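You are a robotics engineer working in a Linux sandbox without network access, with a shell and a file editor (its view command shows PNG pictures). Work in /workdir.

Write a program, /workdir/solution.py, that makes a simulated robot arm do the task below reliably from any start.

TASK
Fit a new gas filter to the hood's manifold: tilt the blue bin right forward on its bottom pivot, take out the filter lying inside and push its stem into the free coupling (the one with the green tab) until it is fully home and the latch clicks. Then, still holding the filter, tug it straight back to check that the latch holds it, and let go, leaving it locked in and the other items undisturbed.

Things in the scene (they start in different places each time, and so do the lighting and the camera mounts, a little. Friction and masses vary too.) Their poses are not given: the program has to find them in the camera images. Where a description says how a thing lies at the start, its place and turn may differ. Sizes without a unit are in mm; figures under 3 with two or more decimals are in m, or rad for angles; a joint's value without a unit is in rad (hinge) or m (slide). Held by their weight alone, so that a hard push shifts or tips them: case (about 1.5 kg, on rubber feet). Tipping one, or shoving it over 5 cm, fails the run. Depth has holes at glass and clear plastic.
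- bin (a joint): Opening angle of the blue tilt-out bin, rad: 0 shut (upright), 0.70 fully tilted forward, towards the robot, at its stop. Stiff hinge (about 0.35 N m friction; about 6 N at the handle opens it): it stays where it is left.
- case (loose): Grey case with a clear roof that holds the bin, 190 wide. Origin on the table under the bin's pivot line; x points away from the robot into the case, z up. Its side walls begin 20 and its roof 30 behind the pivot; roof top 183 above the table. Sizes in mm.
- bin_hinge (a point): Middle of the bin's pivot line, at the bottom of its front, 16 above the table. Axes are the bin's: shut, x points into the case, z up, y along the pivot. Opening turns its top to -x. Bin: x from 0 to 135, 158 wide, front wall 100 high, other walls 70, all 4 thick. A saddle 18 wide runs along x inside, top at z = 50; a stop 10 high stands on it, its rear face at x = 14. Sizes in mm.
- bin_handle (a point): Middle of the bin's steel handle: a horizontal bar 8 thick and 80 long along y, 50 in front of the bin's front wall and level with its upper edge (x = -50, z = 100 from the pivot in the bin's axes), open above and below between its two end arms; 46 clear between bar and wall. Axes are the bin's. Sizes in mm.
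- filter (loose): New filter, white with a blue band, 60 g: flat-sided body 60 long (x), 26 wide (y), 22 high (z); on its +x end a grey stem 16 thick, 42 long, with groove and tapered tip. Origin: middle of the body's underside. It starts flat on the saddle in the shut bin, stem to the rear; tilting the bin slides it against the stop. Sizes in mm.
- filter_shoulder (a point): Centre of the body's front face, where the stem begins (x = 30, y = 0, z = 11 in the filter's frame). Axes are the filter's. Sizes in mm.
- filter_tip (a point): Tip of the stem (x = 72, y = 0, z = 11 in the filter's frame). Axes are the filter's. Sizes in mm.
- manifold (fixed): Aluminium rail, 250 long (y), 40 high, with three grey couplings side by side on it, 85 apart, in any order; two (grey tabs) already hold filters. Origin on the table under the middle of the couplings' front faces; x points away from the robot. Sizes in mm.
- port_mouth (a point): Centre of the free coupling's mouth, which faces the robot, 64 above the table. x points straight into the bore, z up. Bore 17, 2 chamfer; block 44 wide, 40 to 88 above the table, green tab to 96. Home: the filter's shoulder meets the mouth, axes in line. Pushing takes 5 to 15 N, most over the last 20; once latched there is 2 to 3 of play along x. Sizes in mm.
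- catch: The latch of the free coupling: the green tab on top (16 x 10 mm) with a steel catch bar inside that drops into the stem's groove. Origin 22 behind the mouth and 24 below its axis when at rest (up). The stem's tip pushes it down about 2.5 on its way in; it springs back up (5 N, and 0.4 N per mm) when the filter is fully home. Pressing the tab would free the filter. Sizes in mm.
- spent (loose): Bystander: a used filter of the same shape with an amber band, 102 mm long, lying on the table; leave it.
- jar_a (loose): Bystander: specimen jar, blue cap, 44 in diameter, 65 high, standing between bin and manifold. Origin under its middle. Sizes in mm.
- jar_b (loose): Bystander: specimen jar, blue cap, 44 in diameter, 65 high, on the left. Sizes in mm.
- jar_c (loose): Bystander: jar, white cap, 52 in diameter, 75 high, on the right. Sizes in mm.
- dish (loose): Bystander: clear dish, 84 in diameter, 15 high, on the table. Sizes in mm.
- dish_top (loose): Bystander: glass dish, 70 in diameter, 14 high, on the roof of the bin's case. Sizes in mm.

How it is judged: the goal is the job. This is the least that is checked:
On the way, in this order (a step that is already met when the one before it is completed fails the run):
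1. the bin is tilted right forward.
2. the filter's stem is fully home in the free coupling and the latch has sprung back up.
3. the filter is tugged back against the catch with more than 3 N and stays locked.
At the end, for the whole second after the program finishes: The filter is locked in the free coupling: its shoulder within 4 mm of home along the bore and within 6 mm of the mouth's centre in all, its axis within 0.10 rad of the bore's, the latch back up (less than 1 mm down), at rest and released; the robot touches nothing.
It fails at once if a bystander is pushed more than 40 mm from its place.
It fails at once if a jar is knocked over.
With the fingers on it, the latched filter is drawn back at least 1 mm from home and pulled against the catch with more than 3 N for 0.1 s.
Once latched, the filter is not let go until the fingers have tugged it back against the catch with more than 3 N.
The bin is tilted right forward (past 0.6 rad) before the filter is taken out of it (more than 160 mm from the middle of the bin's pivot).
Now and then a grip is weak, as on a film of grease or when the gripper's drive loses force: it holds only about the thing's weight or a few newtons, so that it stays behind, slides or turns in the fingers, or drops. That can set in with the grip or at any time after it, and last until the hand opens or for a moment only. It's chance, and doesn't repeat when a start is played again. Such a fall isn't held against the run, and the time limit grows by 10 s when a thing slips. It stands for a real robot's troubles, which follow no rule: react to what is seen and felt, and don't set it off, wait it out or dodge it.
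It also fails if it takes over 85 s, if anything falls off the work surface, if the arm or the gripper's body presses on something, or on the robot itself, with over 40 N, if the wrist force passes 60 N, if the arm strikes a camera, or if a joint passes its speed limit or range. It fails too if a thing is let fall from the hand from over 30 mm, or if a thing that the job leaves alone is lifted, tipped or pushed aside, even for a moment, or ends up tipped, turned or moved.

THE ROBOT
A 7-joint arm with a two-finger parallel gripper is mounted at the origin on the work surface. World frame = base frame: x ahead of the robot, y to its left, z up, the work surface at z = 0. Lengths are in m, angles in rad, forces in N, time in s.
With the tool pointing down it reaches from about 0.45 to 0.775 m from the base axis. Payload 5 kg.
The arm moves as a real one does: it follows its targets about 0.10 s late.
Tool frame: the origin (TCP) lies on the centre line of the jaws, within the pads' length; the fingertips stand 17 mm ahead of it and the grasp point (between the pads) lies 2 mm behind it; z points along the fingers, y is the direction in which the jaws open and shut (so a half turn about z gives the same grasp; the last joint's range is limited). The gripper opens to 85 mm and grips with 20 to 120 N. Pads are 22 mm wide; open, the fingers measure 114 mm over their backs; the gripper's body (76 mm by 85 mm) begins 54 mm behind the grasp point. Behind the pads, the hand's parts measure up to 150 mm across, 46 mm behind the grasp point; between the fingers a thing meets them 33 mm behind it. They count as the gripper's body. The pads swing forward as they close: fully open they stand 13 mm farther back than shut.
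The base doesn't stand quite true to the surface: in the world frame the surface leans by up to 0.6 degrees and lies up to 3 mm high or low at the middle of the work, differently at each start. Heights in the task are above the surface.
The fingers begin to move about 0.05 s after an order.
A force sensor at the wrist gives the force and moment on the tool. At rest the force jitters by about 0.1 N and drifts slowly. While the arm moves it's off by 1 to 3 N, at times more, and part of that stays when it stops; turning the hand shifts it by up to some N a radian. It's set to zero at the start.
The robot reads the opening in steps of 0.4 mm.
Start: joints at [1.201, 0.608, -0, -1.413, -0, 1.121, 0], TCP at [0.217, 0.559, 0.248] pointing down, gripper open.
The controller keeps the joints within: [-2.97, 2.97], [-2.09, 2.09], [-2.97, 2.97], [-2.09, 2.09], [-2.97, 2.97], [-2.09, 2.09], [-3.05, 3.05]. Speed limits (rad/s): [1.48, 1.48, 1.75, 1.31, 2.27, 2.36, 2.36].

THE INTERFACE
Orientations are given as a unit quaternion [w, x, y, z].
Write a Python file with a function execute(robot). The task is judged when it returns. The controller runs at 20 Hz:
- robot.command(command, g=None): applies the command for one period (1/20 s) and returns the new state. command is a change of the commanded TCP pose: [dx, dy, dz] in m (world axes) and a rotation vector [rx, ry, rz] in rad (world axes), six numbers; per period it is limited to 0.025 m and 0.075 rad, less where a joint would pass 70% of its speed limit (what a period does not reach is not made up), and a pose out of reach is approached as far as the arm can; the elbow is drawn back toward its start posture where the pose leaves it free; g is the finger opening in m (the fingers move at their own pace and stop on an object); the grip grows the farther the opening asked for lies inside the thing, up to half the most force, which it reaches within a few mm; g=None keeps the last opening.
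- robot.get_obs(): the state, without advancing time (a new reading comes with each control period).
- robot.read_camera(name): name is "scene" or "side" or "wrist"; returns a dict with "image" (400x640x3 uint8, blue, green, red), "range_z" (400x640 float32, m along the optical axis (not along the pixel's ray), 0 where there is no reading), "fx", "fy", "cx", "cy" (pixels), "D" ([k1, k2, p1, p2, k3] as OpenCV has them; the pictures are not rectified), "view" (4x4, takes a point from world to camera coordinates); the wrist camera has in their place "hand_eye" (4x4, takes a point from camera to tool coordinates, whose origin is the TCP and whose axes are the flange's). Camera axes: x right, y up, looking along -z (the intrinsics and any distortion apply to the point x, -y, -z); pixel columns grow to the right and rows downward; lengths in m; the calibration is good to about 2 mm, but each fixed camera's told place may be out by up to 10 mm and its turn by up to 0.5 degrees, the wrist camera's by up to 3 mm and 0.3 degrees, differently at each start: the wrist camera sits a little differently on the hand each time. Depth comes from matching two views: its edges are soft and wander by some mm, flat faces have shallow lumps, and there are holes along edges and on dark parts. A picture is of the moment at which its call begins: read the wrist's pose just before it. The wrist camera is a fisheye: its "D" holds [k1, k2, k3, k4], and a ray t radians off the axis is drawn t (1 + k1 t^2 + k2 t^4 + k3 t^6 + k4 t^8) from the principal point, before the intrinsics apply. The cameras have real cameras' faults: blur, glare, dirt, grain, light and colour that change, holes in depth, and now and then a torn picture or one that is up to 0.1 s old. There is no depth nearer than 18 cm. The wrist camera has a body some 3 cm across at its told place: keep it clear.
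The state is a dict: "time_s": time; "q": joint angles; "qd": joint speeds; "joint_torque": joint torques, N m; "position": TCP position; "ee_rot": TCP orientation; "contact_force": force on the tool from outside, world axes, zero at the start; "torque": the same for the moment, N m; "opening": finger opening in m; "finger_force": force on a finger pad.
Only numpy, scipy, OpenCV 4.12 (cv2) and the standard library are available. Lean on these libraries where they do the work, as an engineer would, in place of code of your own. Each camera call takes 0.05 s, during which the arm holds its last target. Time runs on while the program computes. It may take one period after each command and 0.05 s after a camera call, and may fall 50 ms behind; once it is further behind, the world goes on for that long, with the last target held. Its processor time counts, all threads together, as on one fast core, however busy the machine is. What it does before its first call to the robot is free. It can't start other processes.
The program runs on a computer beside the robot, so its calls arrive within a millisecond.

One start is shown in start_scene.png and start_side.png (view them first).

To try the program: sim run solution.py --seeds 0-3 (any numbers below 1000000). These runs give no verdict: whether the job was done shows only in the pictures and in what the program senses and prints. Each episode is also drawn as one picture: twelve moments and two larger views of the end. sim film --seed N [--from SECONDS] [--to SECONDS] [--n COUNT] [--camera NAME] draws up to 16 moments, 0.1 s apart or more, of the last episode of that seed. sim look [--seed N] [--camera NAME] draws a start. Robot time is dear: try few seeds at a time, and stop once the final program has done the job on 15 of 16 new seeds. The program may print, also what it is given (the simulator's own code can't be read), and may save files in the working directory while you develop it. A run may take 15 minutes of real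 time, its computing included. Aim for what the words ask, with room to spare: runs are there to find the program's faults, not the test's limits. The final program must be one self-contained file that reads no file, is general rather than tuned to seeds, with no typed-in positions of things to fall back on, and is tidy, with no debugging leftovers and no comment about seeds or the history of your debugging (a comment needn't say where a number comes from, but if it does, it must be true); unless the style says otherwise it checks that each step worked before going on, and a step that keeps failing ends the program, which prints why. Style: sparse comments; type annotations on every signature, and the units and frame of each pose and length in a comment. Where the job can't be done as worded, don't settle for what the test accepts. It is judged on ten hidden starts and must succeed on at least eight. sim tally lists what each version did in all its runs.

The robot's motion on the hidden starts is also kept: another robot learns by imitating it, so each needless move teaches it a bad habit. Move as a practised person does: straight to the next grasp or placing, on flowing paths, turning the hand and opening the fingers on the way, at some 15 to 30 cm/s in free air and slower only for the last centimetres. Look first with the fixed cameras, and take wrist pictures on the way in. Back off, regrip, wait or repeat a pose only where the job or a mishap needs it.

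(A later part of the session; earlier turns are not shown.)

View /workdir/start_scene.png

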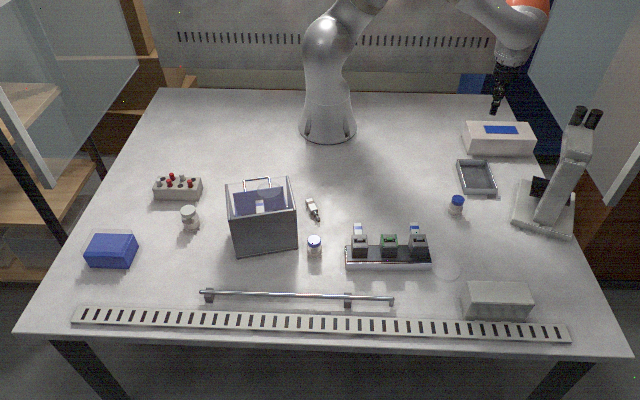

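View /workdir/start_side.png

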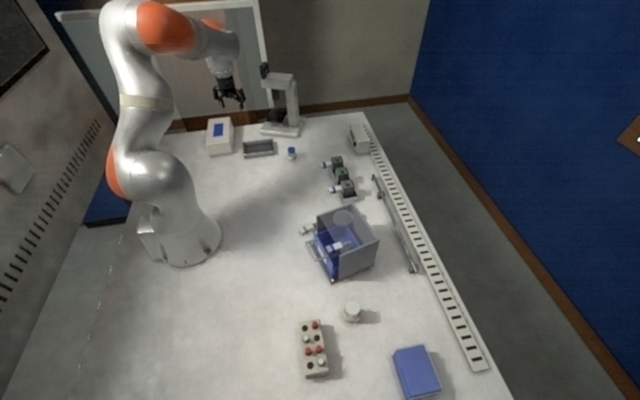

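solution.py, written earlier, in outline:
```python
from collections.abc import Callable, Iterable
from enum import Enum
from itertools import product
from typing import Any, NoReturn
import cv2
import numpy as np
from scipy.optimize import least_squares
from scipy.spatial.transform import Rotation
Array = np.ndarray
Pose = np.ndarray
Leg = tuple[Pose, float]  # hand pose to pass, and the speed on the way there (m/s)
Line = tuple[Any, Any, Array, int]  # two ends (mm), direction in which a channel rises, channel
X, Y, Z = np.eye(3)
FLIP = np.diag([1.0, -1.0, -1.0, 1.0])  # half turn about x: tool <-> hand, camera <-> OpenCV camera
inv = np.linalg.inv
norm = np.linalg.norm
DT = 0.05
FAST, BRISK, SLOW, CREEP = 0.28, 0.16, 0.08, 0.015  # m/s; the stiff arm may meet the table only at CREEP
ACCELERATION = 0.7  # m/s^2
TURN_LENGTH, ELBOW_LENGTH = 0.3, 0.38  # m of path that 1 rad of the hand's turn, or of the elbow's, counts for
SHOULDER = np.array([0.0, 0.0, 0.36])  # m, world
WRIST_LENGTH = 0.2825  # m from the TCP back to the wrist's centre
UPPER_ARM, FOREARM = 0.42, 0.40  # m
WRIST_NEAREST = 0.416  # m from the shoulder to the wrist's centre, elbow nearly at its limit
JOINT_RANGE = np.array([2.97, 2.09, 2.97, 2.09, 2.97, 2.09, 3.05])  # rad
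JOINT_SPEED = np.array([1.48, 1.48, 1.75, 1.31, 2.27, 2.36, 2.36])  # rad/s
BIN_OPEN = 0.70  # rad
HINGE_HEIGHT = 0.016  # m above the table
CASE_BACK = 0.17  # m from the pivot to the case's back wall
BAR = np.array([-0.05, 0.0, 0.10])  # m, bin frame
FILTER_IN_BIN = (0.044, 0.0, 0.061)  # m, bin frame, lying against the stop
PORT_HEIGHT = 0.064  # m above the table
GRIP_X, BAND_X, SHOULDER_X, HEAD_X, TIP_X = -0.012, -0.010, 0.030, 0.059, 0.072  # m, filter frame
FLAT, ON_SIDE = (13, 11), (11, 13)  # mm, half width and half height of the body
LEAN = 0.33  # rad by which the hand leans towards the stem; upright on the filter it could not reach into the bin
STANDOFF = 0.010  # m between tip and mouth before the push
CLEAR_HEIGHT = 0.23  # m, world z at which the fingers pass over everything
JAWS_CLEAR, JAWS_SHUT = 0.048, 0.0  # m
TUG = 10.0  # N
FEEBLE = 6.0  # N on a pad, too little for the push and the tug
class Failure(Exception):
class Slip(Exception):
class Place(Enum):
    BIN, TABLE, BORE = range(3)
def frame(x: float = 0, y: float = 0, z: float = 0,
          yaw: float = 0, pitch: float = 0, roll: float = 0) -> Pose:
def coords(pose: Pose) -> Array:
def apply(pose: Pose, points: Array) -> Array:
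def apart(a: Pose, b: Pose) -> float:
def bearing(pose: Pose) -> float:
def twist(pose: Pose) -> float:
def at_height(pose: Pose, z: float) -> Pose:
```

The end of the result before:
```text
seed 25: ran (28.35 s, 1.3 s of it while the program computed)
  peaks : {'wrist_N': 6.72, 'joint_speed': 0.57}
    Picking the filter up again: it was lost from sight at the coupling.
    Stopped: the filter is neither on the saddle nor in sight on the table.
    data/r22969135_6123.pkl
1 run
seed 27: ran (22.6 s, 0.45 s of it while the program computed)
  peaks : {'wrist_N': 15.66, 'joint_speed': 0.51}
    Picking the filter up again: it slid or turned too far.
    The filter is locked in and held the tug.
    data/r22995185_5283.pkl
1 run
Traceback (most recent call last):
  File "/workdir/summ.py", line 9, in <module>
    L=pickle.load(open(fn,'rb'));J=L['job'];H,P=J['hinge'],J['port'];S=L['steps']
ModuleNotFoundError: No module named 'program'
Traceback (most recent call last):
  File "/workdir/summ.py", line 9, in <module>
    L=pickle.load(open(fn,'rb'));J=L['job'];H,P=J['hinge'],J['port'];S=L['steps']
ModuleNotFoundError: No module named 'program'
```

```bash
cd /workdir && echo "from solution import Place" > program.py; python3 summ.py data/r22995185_5283.pkl; python3 an.py data/r22969135_6123.pkl slide find_filter close_in | cut -c1-170 | awk 'NR<40 || NR%3==0' | head -100
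```

View /workdir/a.png

```text
== data/r22995185_5283.pkl r 0.568 port [-13.4 294.2  56.1] tilt [0. 0.] held [ -9.    0.   11.7   0.  250.    0. ] mount [2.3 1.2 0.3]
   calibr:0.85 handle:0.71 handle:0.75 on_sad:0.68 on_sad:0.85 slide:1.00 held:0.78 on_tab:0.65 on_tab:0.64 slide:1.00 held:0.89 port:1.00 held:0.85 port:1.00 let_go:1.00
   F reach_handle:3.1 pull_handle:7.3 reach_filter:3.2 pick:1.4 close_on:1.6 lift:2.5 carry:3.4 set_down:3.2 find_filter:1.5 line_up:2.2 seat:1.3 slide:15.8 let_go:10.9
   home gap -1.8 push 13.3 drag 5.1 lat [1.1 2.9] tug 15.4 for 0.30s back 3.4 dyz [-0.  -0.4]
   clear hand/cam/filter [28.5 31.3 15.2] pull end [-88.9  41.4] qd [32.3 34.6 18.6 46.  12.6 51.2 22.9] q4 -2.060 minfinger 0
mount [ 3.7 -2.4 -1.4]
calibrate_wrist 0.15 [ 213.3  556.8  249.7 1201.     0.    -0. ] d [-3.7  2.4  1.4 -0.   0.   0. ] 0.84
sight_handle 2.35 [522.3 136.3  15.9   2.    0.   -0. ] d [  5.8 -11.2  -0.1  12.    0.   -0. ] 0.79
sight_handle 2.65 [522.  136.4  15.8  -0.1   0.   -0. ] d [-0.3  0.1 -0.1 -2.1  0.  -0. ] 0.84
sight_on_saddle 6.00 [ 517.7  135.4   92.    24.3 -699.9  -15.7] d [ 1.8 -1.  -0.  18.7  0.   0. ] 0.87
sight_on_saddle 6.20 [ 517.6  135.3   91.8   21.3 -699.9  -13.8] d [ 1.5 -1.  -0.  16.4  0.   0. ] 0.88
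sight_slide 7.30 [ 509.7  135.3  100.7   21.7 -685.9  -14.3] d [-0.2  0.   0.   0.   0.   0. ] 1.0
sight_held 9.95 [ 406.1 -373.9  133.4  137.5    7.2   -0.4] d [ 0.1  0.1  0.1  0.  10.5 -0. ] 0.78
sight_port 9.95 [ 497.4 -373.8   65.1  141.9    0.     0. ] d [-1.5 -7.5  1.1  1.9  0.   0. ] 1.0
sight_held 10.20 [ 411.8 -381.3  104.3  140.7   10.    -0.1] d [ 0.3  0.1  0.2  0.  10.3 -0. ] 0.75
sight_port 10.20 [ 497.5 -373.8   65.   143.7    0.    -0. ] d [ 0.1 -0.  -0.1  1.7  0.  -0. ] 1.0
sight_slide 13.00 [ 481.8 -376.1   66.2  143.7    0.     0. ] d [ 9.2  0.  -0.  -0.   0.  -0. ] 0.3
sight_slide 13.05 [ 481.9 -376.1   66.2  143.6    0.1   -0. ] d [ 8.9 -0.  -0.  -0.   0.  -0. ] 0.3
sight_slide 13.10 [ 482.  -376.1   66.3  143.6    0.    -0. ] d [ 8.7 -0.  -0.  -0.   0.  -0. ] 0.3
sight_on_table 18.70 [ 631.9 -167.4   15.4 -240.6   -0.    -0. ] d [-4.2 -0.4  0.  17.6 -0.  -0. ] 0.05
sight_on_table 18.75 [ 631.7 -167.2   15.4 -241.7   -0.    -0. ] d [-4.4 -0.3  0.  16.6 -0.  -0. ] 0.05
sight_on_table 18.80 [ 629.6 -164.9   13.4 -279.4   -0.     0. ] d [ -6.9   1.4   0.  -21.2  -0.    0. ] 0.05
sight_on_table 18.85 [ 631.2 -167.5   15.4 -287.3   -0.     0. ] d [ -4.7  -0.8   0.  -29.1  -0.    0. ] 0.05
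sight_on_table 18.90 [ 631.7 -167.3   15.4 -238.4   -0.     0. ] d [-4.3 -0.4  0.  19.9 -0.   0. ] 0.05
sight_on_table 18.95 [ 629.6 -164.9   13.4 -279.5   -0.     0. ] d [ -7.    1.4   0.  -21.3  -0.    0. ] 0.05
sight_on_table 19.00 [ 629.5 -164.9   13.4 -281.7   -0.     0. ] d [ -7.1   1.4   0.  -23.5  -0.    0. ] 0.05
sight_on_table 19.05 [ 629.5 -164.9   13.4 -281.8   -0.     0. ] d [ -7.1   1.3   0.  -23.5  -0.    0. ] 0.04
sight_on_table 21.75 [ 527.    52.    14.6 -167.1   -0.     0. ] d [ -1.5  -4.1   0.  104.5  -0.    0. ] 0.33
sight_in_bin 21.75 [ 515.5  130.    90.1  626.7 -600.7 -387.4] d [ -3.   -5.7  -0.1 205.1  -1.9   0. ] 0.51
sight_on_table 23.43 [ 836.3  -95.4    8.3 1341.5   -0.     0. ] d [  7.8  -3.7   0.  -91.9  -0.    0. ] 0.5
sight_in_bin 23.43 [ 518.5  140.4   92.6   24.4 -700.6  -15.8] d [ 2.7  4.1 -0.  18.7 -0.8 -0. ] 0.41
sight_on_table 25.13 [ 525.1  200.5   75.1 -154.8    0.     0. ] d [ -4.2  -9.9  -0.1 -48.2   0.    0. ] 0.34
sight_in_bin 25.13 [ 516.3  129.    90.7  546.3 -628.2 -341.3] d [ -1.2  -7.3  -0.1 283.9  -4.1   0.1] 0.45
sight_on_table 26.72 [ 527.3   50.6   16.1 -252.1   -0.     0. ] d [  4.8  -5.1  -0.  134.5  -0.    0. ] 0.38
sight_in_bin 26.72 [ 511.8  139.7   87.   150.1 -691.6  -96.7] d [ -5.5   4.2  -0.  -34.4   2.8  -0.1] 0.45
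slide 10.65 [-92.2   0.1   5.8   0.1 330.3   0.3] lag [ 1.8 -0.1 -0.3] F [-1.   0.1 -1. ] M [ -0.5 -37.2   1.1] 24.8 59
slide 10.70 [-91.5   0.1   5.6  -0.1 330.3   0.3] lag [ 2.9 -0.1 -0.1] F [-1.1  0.2 -0.4] M [ -1.1 -37.    1.9] 24.8 59
slide 10.75 [-90.1   0.1   5.5   0.  330.2   0.1] lag [ 3.2 -0.1  0. ] F [-0.3  0.  -0.3] M [ -0.  -39.9  -0.3] 24.8 59
slide 10.80 [-88.4   0.    5.5  -0.  330.1   0.1] lag [ 3.2 -0.   0. ] F [-0.6  0.5  0.1] M [ -0.2 -39.8  -0.9] 24.8 59
slide 10.85 [-86.8   0.    5.5   0.  330.    0. ] lag [ 3.  -0.   0.1] F [-0.1  0.1  0.2] M [ -0.1 -40.4  -0.4] 24.8 59
slide 10.90 [-85.2   0.    5.5   0.  330.    0. ] lag [ 2.8 -0.   0.1] F [-0.3  0.1 -0.1] M [ -1.  -41.   -0.5] 24.8 59
slide 10.95 [-83.7   0.    5.5   0.  330.    0. ] lag [ 2.6 -0.   0.1] F [ 0.1  0.1 -0.5] M [  0.2 -40.6  -0.2] 24.8 59
slide 11.00 [-82.3   0.    5.6   0.  330.    0. ] lag [ 2.5 -0.   0.1] F [-0.4  0.1 -0.5] M [ -1.2 -41.1   0.1] 24.8 59
slide 11.05 [-80.9   0.    5.6   0.  330.    0. ] lag [ 2.5 -0.   0.1] F [-0.4 -0.  -0.7] M [ -0.9 -40.3  -0.3] 24.8 59
slide 11.20 [-76.9   0.    5.6   0.  330.    0. ] lag [ 2.8 -0.   0. ] F [-0.2  0.2 -0.6] M [ -1.7 -39.9  -0.5] 24.8 59
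slide 11.35 [-72.4   0.    5.7   0.  330.    0. ] lag [ 3.1 -0.   0. ] F [-0.3  0.4 -0.5] M [  0.5 -39.6   0. ] 24.8 59
slide 11.50 [-67.4   0.    5.7   0.  330.    0. ] lag [ 3.3 -0.   0.1] F [-0.4 -0.1 -0.5] M [ -0.2 -38.5  -0.2] 24.8 59
slide 11.65 [-62.2   0.    5.7   0.  330.1   0.1] lag [ 3.4 -0.   0.1] F [-0.2  0.5 -0.4] M [ -0.1 -39.1   1. ] 25.9 2
slide 11.80 [-56.9   0.    5.8   0.  330.    0. ] lag [ 3.3 -0.   0.1] F [-0.4  0.3 -0. ] M [ -1.6 -36.2   0.4] 25.9 0
slide 11.95 [-51.6  -0.    5.9   0.  330.    0. ] lag [3.3 0.  0.1] F [-0.1 -0.1  0.4] M [ -4.1 -32.9   1.3] 25.9 0
slide 12.10 [-46.4  -0.    6.    0.  330.   -0. ] lag [2.9 0.  0.1] F [-0.   0.1 -0.2] M [ -1.  -36.3  -0.7] 25.9 0
slide 12.25 [-42.5   0.    6.1   0.1 330.    0. ] lag [ 1.3 -0.   0.1] F [-0.4  0.3  0.3] M [ -1.  -35.8   1.3] 25.9 0
slide 12.40 [-40.7   0.    6.2   0.  330.    0. ] lag [ 0.9 -0.   0.1] F [-0.3 -0.   0.1] M [ -1.8 -35.2   0.6] 25.9 0
slide 12.55 [-39.3  -0.    6.3  -0.  330.    0. ] lag [0.9 0.  0.1] F [-0.3  0.   0.5] M [ -1.2 -35.   -0.5] 25.9 0
slide 12.70 [-37.9  -0.    6.5  -0.  330.    0. ] lag [0.9 0.  0.1] F [-0.4  0.1  0.1] M [ -0.6 -33.7   0.4] 25.9 0
slide 12.85 [-36.6   0.    6.6   0.  330.    0. ] lag [ 0.9 -0.   0.1] F [-0.3 -0.1  0.3] M [ -0.8 -32.2  -0.1] 25.9 0
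slide 13.00 [-35.2  -0.    6.7  -0.  330.    0. ] lag [0.9 0.  0.1] F [-0.4 -0.   0. ] M [ -1.2 -34.4   0. ] 25.9 0
slide 13.30 [-36.7   0.    6.8   0.1 329.8  -0. ] lag [-3.7 -0.   0.1] F [0.9 0.2 0.4] M [ -2.4 -44.9   0.4] 25.9 0
slide 13.45 [-42.5  -0.    6.9   0.  330.   -0. ] lag [-3.8  0.   0.1] F [-0.   0.2  0.4] M [ -2.  -37.7   0.2] 25.9 0
slide 13.60 [-48.6  -0.    7.1  -0.  330.   -0. ] lag [-3.8  0.   0.1] F [-0.4  0.2  0.2] M [ -1.  -36.3  -1.3] 25.9 0
slide 13.75 [-54.6  -0.    7.2   0.  330.    0. ] lag [-3.8  0.   0.1] F [0.  0.3 0.1] M [ -0.6 -36.6  -0.4] 25.9 0
slide 13.90 [-60.6  -0.    7.4   0.  330.   -0. ] lag [-3.8  0.   0.1] F [-0.4  0.2 -0. ] M [ -1.4 -37.1  -0.3] 25.9 0
slide 14.05 [-66.6  -0.    7.5  -0.  330.   -0. ] lag [-3.8  0.   0.1] F [-0.4  0.1 -0.2] M [ -0.9 -36.4   0.6] 25.9 0
slide 14.20 [-72.6  -0.    7.6   0.  330.    0. ] lag [-3.8  0.   0.1] F [0.1 0.4 0. ] M [ -0.9 -36.9  -0. ] 25.9 0
slide 14.35 [-78.6  -0.    7.7  -0.  330.   -0. ] lag [-3.8  0.   0.1] F [-0.1  0.2  0.4] M [ -1.  -36.2  -1. ] 25.9 0
slide 14.50 [-84.6  -0.    7.8   0.  330.   -0. ] lag [-3.8  0.   0.1] F [-0.1  0.2  0.5] M [ -0.5 -37.2  -0.4] 25.9 0
find_f 18.20 [ 157.2  187.8  -40.2 -401.9  330.1    0. ] lag [ 0.  -0.  -0.3] F [ 0.1  0.3 -0.3] M [-14.9 -34.6   0.3] 25.9 0
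find_f 18.35 [ 157.3  187.8  -40.1 -401.9  328.4    0. ] lag [ 1.  -0.4  3.5] F [ 0.1  0.  -0.7] M [-15.4 -34.7  -0.6] 46.6 0
find_f 18.50 [ 159.6  186.8  -31.6 -401.9  302.9    0. ] lag [ 2.7 -1.1 10. ] F [-0.1  0.7 -1. ] M [-13.5 -33.4   1.6] 48.1 0
find_f 18.65 [ 163.4  185.2  -17.7 -401.9  262.7   -0. ] lag [ 1.  -0.4  4.1] F [-0.2 -0.1  1.1] M [-11.3 -24.3   0.4] 48.1 0
find_f 19.20 [ 164.5  184.7  -12.8 -401.9  250.2    0. ] lag [ 1.1 -0.5  4.4] F [-0.4  0.  -0.8] M [-11.2 -25.9  -0.2] 48.1 0
find_f 19.35 [ 167.   183.7   -2.1 -401.9  250.6    0. ] lag [ 3.  -1.3 12.6] F [-0.1  0.2 -1. ] M [-11.7 -25.2   0.2] 48.1 0
find_f 19.50 [ 171.3  181.8   19.4 -401.9  250.3    0. ] lag [ 2.  -0.9 18.4] F [-0.8  0.1 -1. ] M [-11.9 -27.2  -0.9] 48.1 0
find_f 19.65 [ 173.4  180.9   51.6 -401.9  250.4    0. ] lag [ 0.2 -0.1 24.8] F [-0.4 -0.1 -0. ] M [-11.4 -26.6  -0.2] 48.1 0
find_f 19.80 [ 173.5  180.9   91.1 -401.9  249.8    0. ] lag [-1.7  0.7 24.7] F [0.5 0.1 0. ] M [-13.  -27.8  -1. ] 48.1 0
find_f 19.95 [ 168.7  182.9  126.3 -401.9  243.6   -0. ] lag [-6.2  2.6 14.6] F [ 0.9 -0.1  2. ] M [-10.9 -25.4  -1.2] 48.1 0
find_f 20.10 [ 158.6  187.2  145.8 -401.9  232.1   -0. ] lag [-8.5  3.6  8.2] F [ 1.  -0.7  1.2] M [-11.1 -25.5   0.4] 48.1 0
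find_f 20.25 [ 143.9  193.5  157.4 -401.9  215.3   -0. ] lag [-11.3   4.8   4.7] F [ 0.4 -0.4  0.7] M [-10.  -22.2   0.1] 48.1 0
find_f 20.40 [ 125.8  201.1  163.5 -401.9  194.5   -0. ] lag [-11.9   5.    1.4] F [0.2 0.1 1.5] M [ -9.6 -18.9  -0. ] 48.1 0
find_f 20.55 [ 106.6  209.3  165.  -401.9  172.5   -0. ] lag [-13.1   5.6   0. ] F [ 0.1 -0.1 -0.1] M [ -7.5 -18.2   0.2] 48.1 0
find_f 20.70 [  85.9  218.1  165.1 -401.9  148.8    0. ] lag [-13.6   5.8  -0.1] F [0.1 0.6 0.6] M [ -6.8 -15.7  -1. ] 48.1 0
find_f 20.85 [  64.5  227.2  165.1 -401.9  124.1   -0. ] lag [-14.6   6.2  -0.1] F [ 0.7 -0.9 -0.1] M [ -6.3 -13.2   1.1] 48.1 0
find_f 21.00 [  41.3  237.1  165.1 -401.9   97.3   -0. ] lag [-15.1   6.4  -0.1] F [-0.1  0.2  0.7] M [-4.3 -8.9  0.8] 48.1 0
find_f 21.15 [  16.9  247.4  165.1 -401.9   69.2   -0. ] lag [-16.    6.8  -0.1] F [-0.2 -0.3 -0.4] M [-3.3 -6.8  0.7] 48.1 0
find_f 21.30 [  -8.6  258.3  165.1 -401.9   39.9   -0. ] lag [-14.9   6.3  -0.1] F [-0.6 -0.4 -0. ] M [-0.5 -0.1 -1. ] 48.1 0
find_f 21.45 [ -29.5  267.2  165.1 -401.9   16.     0. ] lag [-8.9  3.8 -0.1] F [-0.6  0.6 -0.4] M [ 2.1  5.1 -0.4] 48.1 0
find_f 21.60 [ -40.8  271.9  165.1 -402.     3.     0. ] lag [-2.4  1.  -0.1] F [-1.1  0.9  0.1] M [2.7 7.2 0.3] 48.1 0
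find_f 21.75 [ -43.   272.9  165.1 -401.9    0.1    0. ] lag [-0.1  0.  -0. ] F [-0.2  0.   0.1] M [ 0.2  1.2 -0.4] 48.1 0
find_f 22.23 [ -42.7  275.8  165.  -395.2   -0.    -0.1] lag [1.1 7.6 0. ] F [-0.  -1.5  0. ] M [-9.4  2.  -1.1] 48.1 0
find_f 22.38 [ -40.3  291.9  165.  -356.9    0.    -0.1] lag [ 2.5 17.4  0. ] F [-0.6 -1.6 -0.2] M [-8.2  1.2 -0.2] 48.1 0
find_f 22.52 [ -35.6  323.4  165.  -282.     0.    -0. ] lag [ 3.4 24.8  0. ] F [-0.   0.1 -0.2] M [-3.8  0.1 -0. ] 48.1 0
find_f 22.68 [ -29.7  363.   165.1 -187.9   -0.     0. ] lag [ 3.5 25.7 -0. ] F [-1.7 -0.2  1.3] M [-0.7 -0.1  1. ] 48.1 0
find_f 22.82 [-23.9 403.3 165.  -92.1   0.   -0. ] lag [ 3.5 25.5 -0. ] F [-0.8  0.9  0.4] M [0.2 0.2 0.1] 48.1 0
find_f 22.98 [-18.1 442.9 165.    2.1  -0.   -0. ] lag [ 2.9 21.5 -0. ] F [-0.3  0.3 -0.3] M [ 6.3 -0.8 -0.9] 48.1 0
find_f 23.12 [-13.9 472.6 165.   72.6  -0.    0.1] lag [ 1.6 11.8 -0. ] F [ 0.5  1.  -0.5] M [ 9.1 -0.7  0.1] 48.1 0
find_f 23.27 [-11.9 487.  165.  106.6  -0.    0.1] lag [0.3 2.2 0. ] F [ 0.2  1.9 -0.2] M [ 7.  -1.1 -0.8] 48.1 0
find_f 23.43 [-11.6 489.1 165.  111.7   0.    0. ] lag [0.  0.1 0. ] F [-0.2  0.2  0.5] M [-0.2 -0.9  0.2] 48.1 0
find_f 23.98 [-11.9 486.4 165.  105.2  -0.    0.1] lag [-1.  -7.6  0. ] F [0.  1.4 0.1] M [ 7.2 -1.3  0.2] 48.1 0
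find_f 24.13 [-14.  470.2 165.   66.9   0.    0.1] lag [ -2.3 -17.4   0. ] F [-0.4  1.8  0.5] M [ 8.  -1.5  0.7] 48.1 0
find_f 24.28 [-18.  438.7 165.   -7.6   0.    0. ] lag [ -3.5 -25.2   0. ] F [-0.6  0.5 -0.1] M [ 5.  -0.5  0.1] 48.1 0
find_f 24.43 [ -23.1  398.9  165.  -101.9   -0.    -0. ] lag [ -3.7 -26.2  -0. ] F [-1.1  0.7 -0.1] M [1.1 0.8 0.6] 48.1 0
find_f 24.58 [ -28.5  357.9  165.  -198.9    0.     0. ] lag [ -3.6 -25.6  -0. ] F [0.2 0.1 0.3] M [-1.7  0.6 -0.1] 48.1 0
find_f 24.73 [ -33.5  320.1  165.  -288.6   -0.    -0. ] lag [ -2.6 -18.5  -0. ] F [-0.3 -0.3 -0.4] M [-8.7 -0.   0.2] 48.1 0
find_f 24.88 [ -36.9  295.1  165.  -347.7   -0.    -0.1] lag [-1.2 -8.7 -0. ] F [-0.7 -1.7  0.5] M [-8.8  2.1 -0.6] 48.1 0
find_f 25.03 [ -38.3  285.5  165.  -370.5   -0.    -0.1] lag [-0.1 -0.8  0. ] F [-0.  -0.6  0.1] M [-5.1  1.9 -1.6] 48.1 0
```

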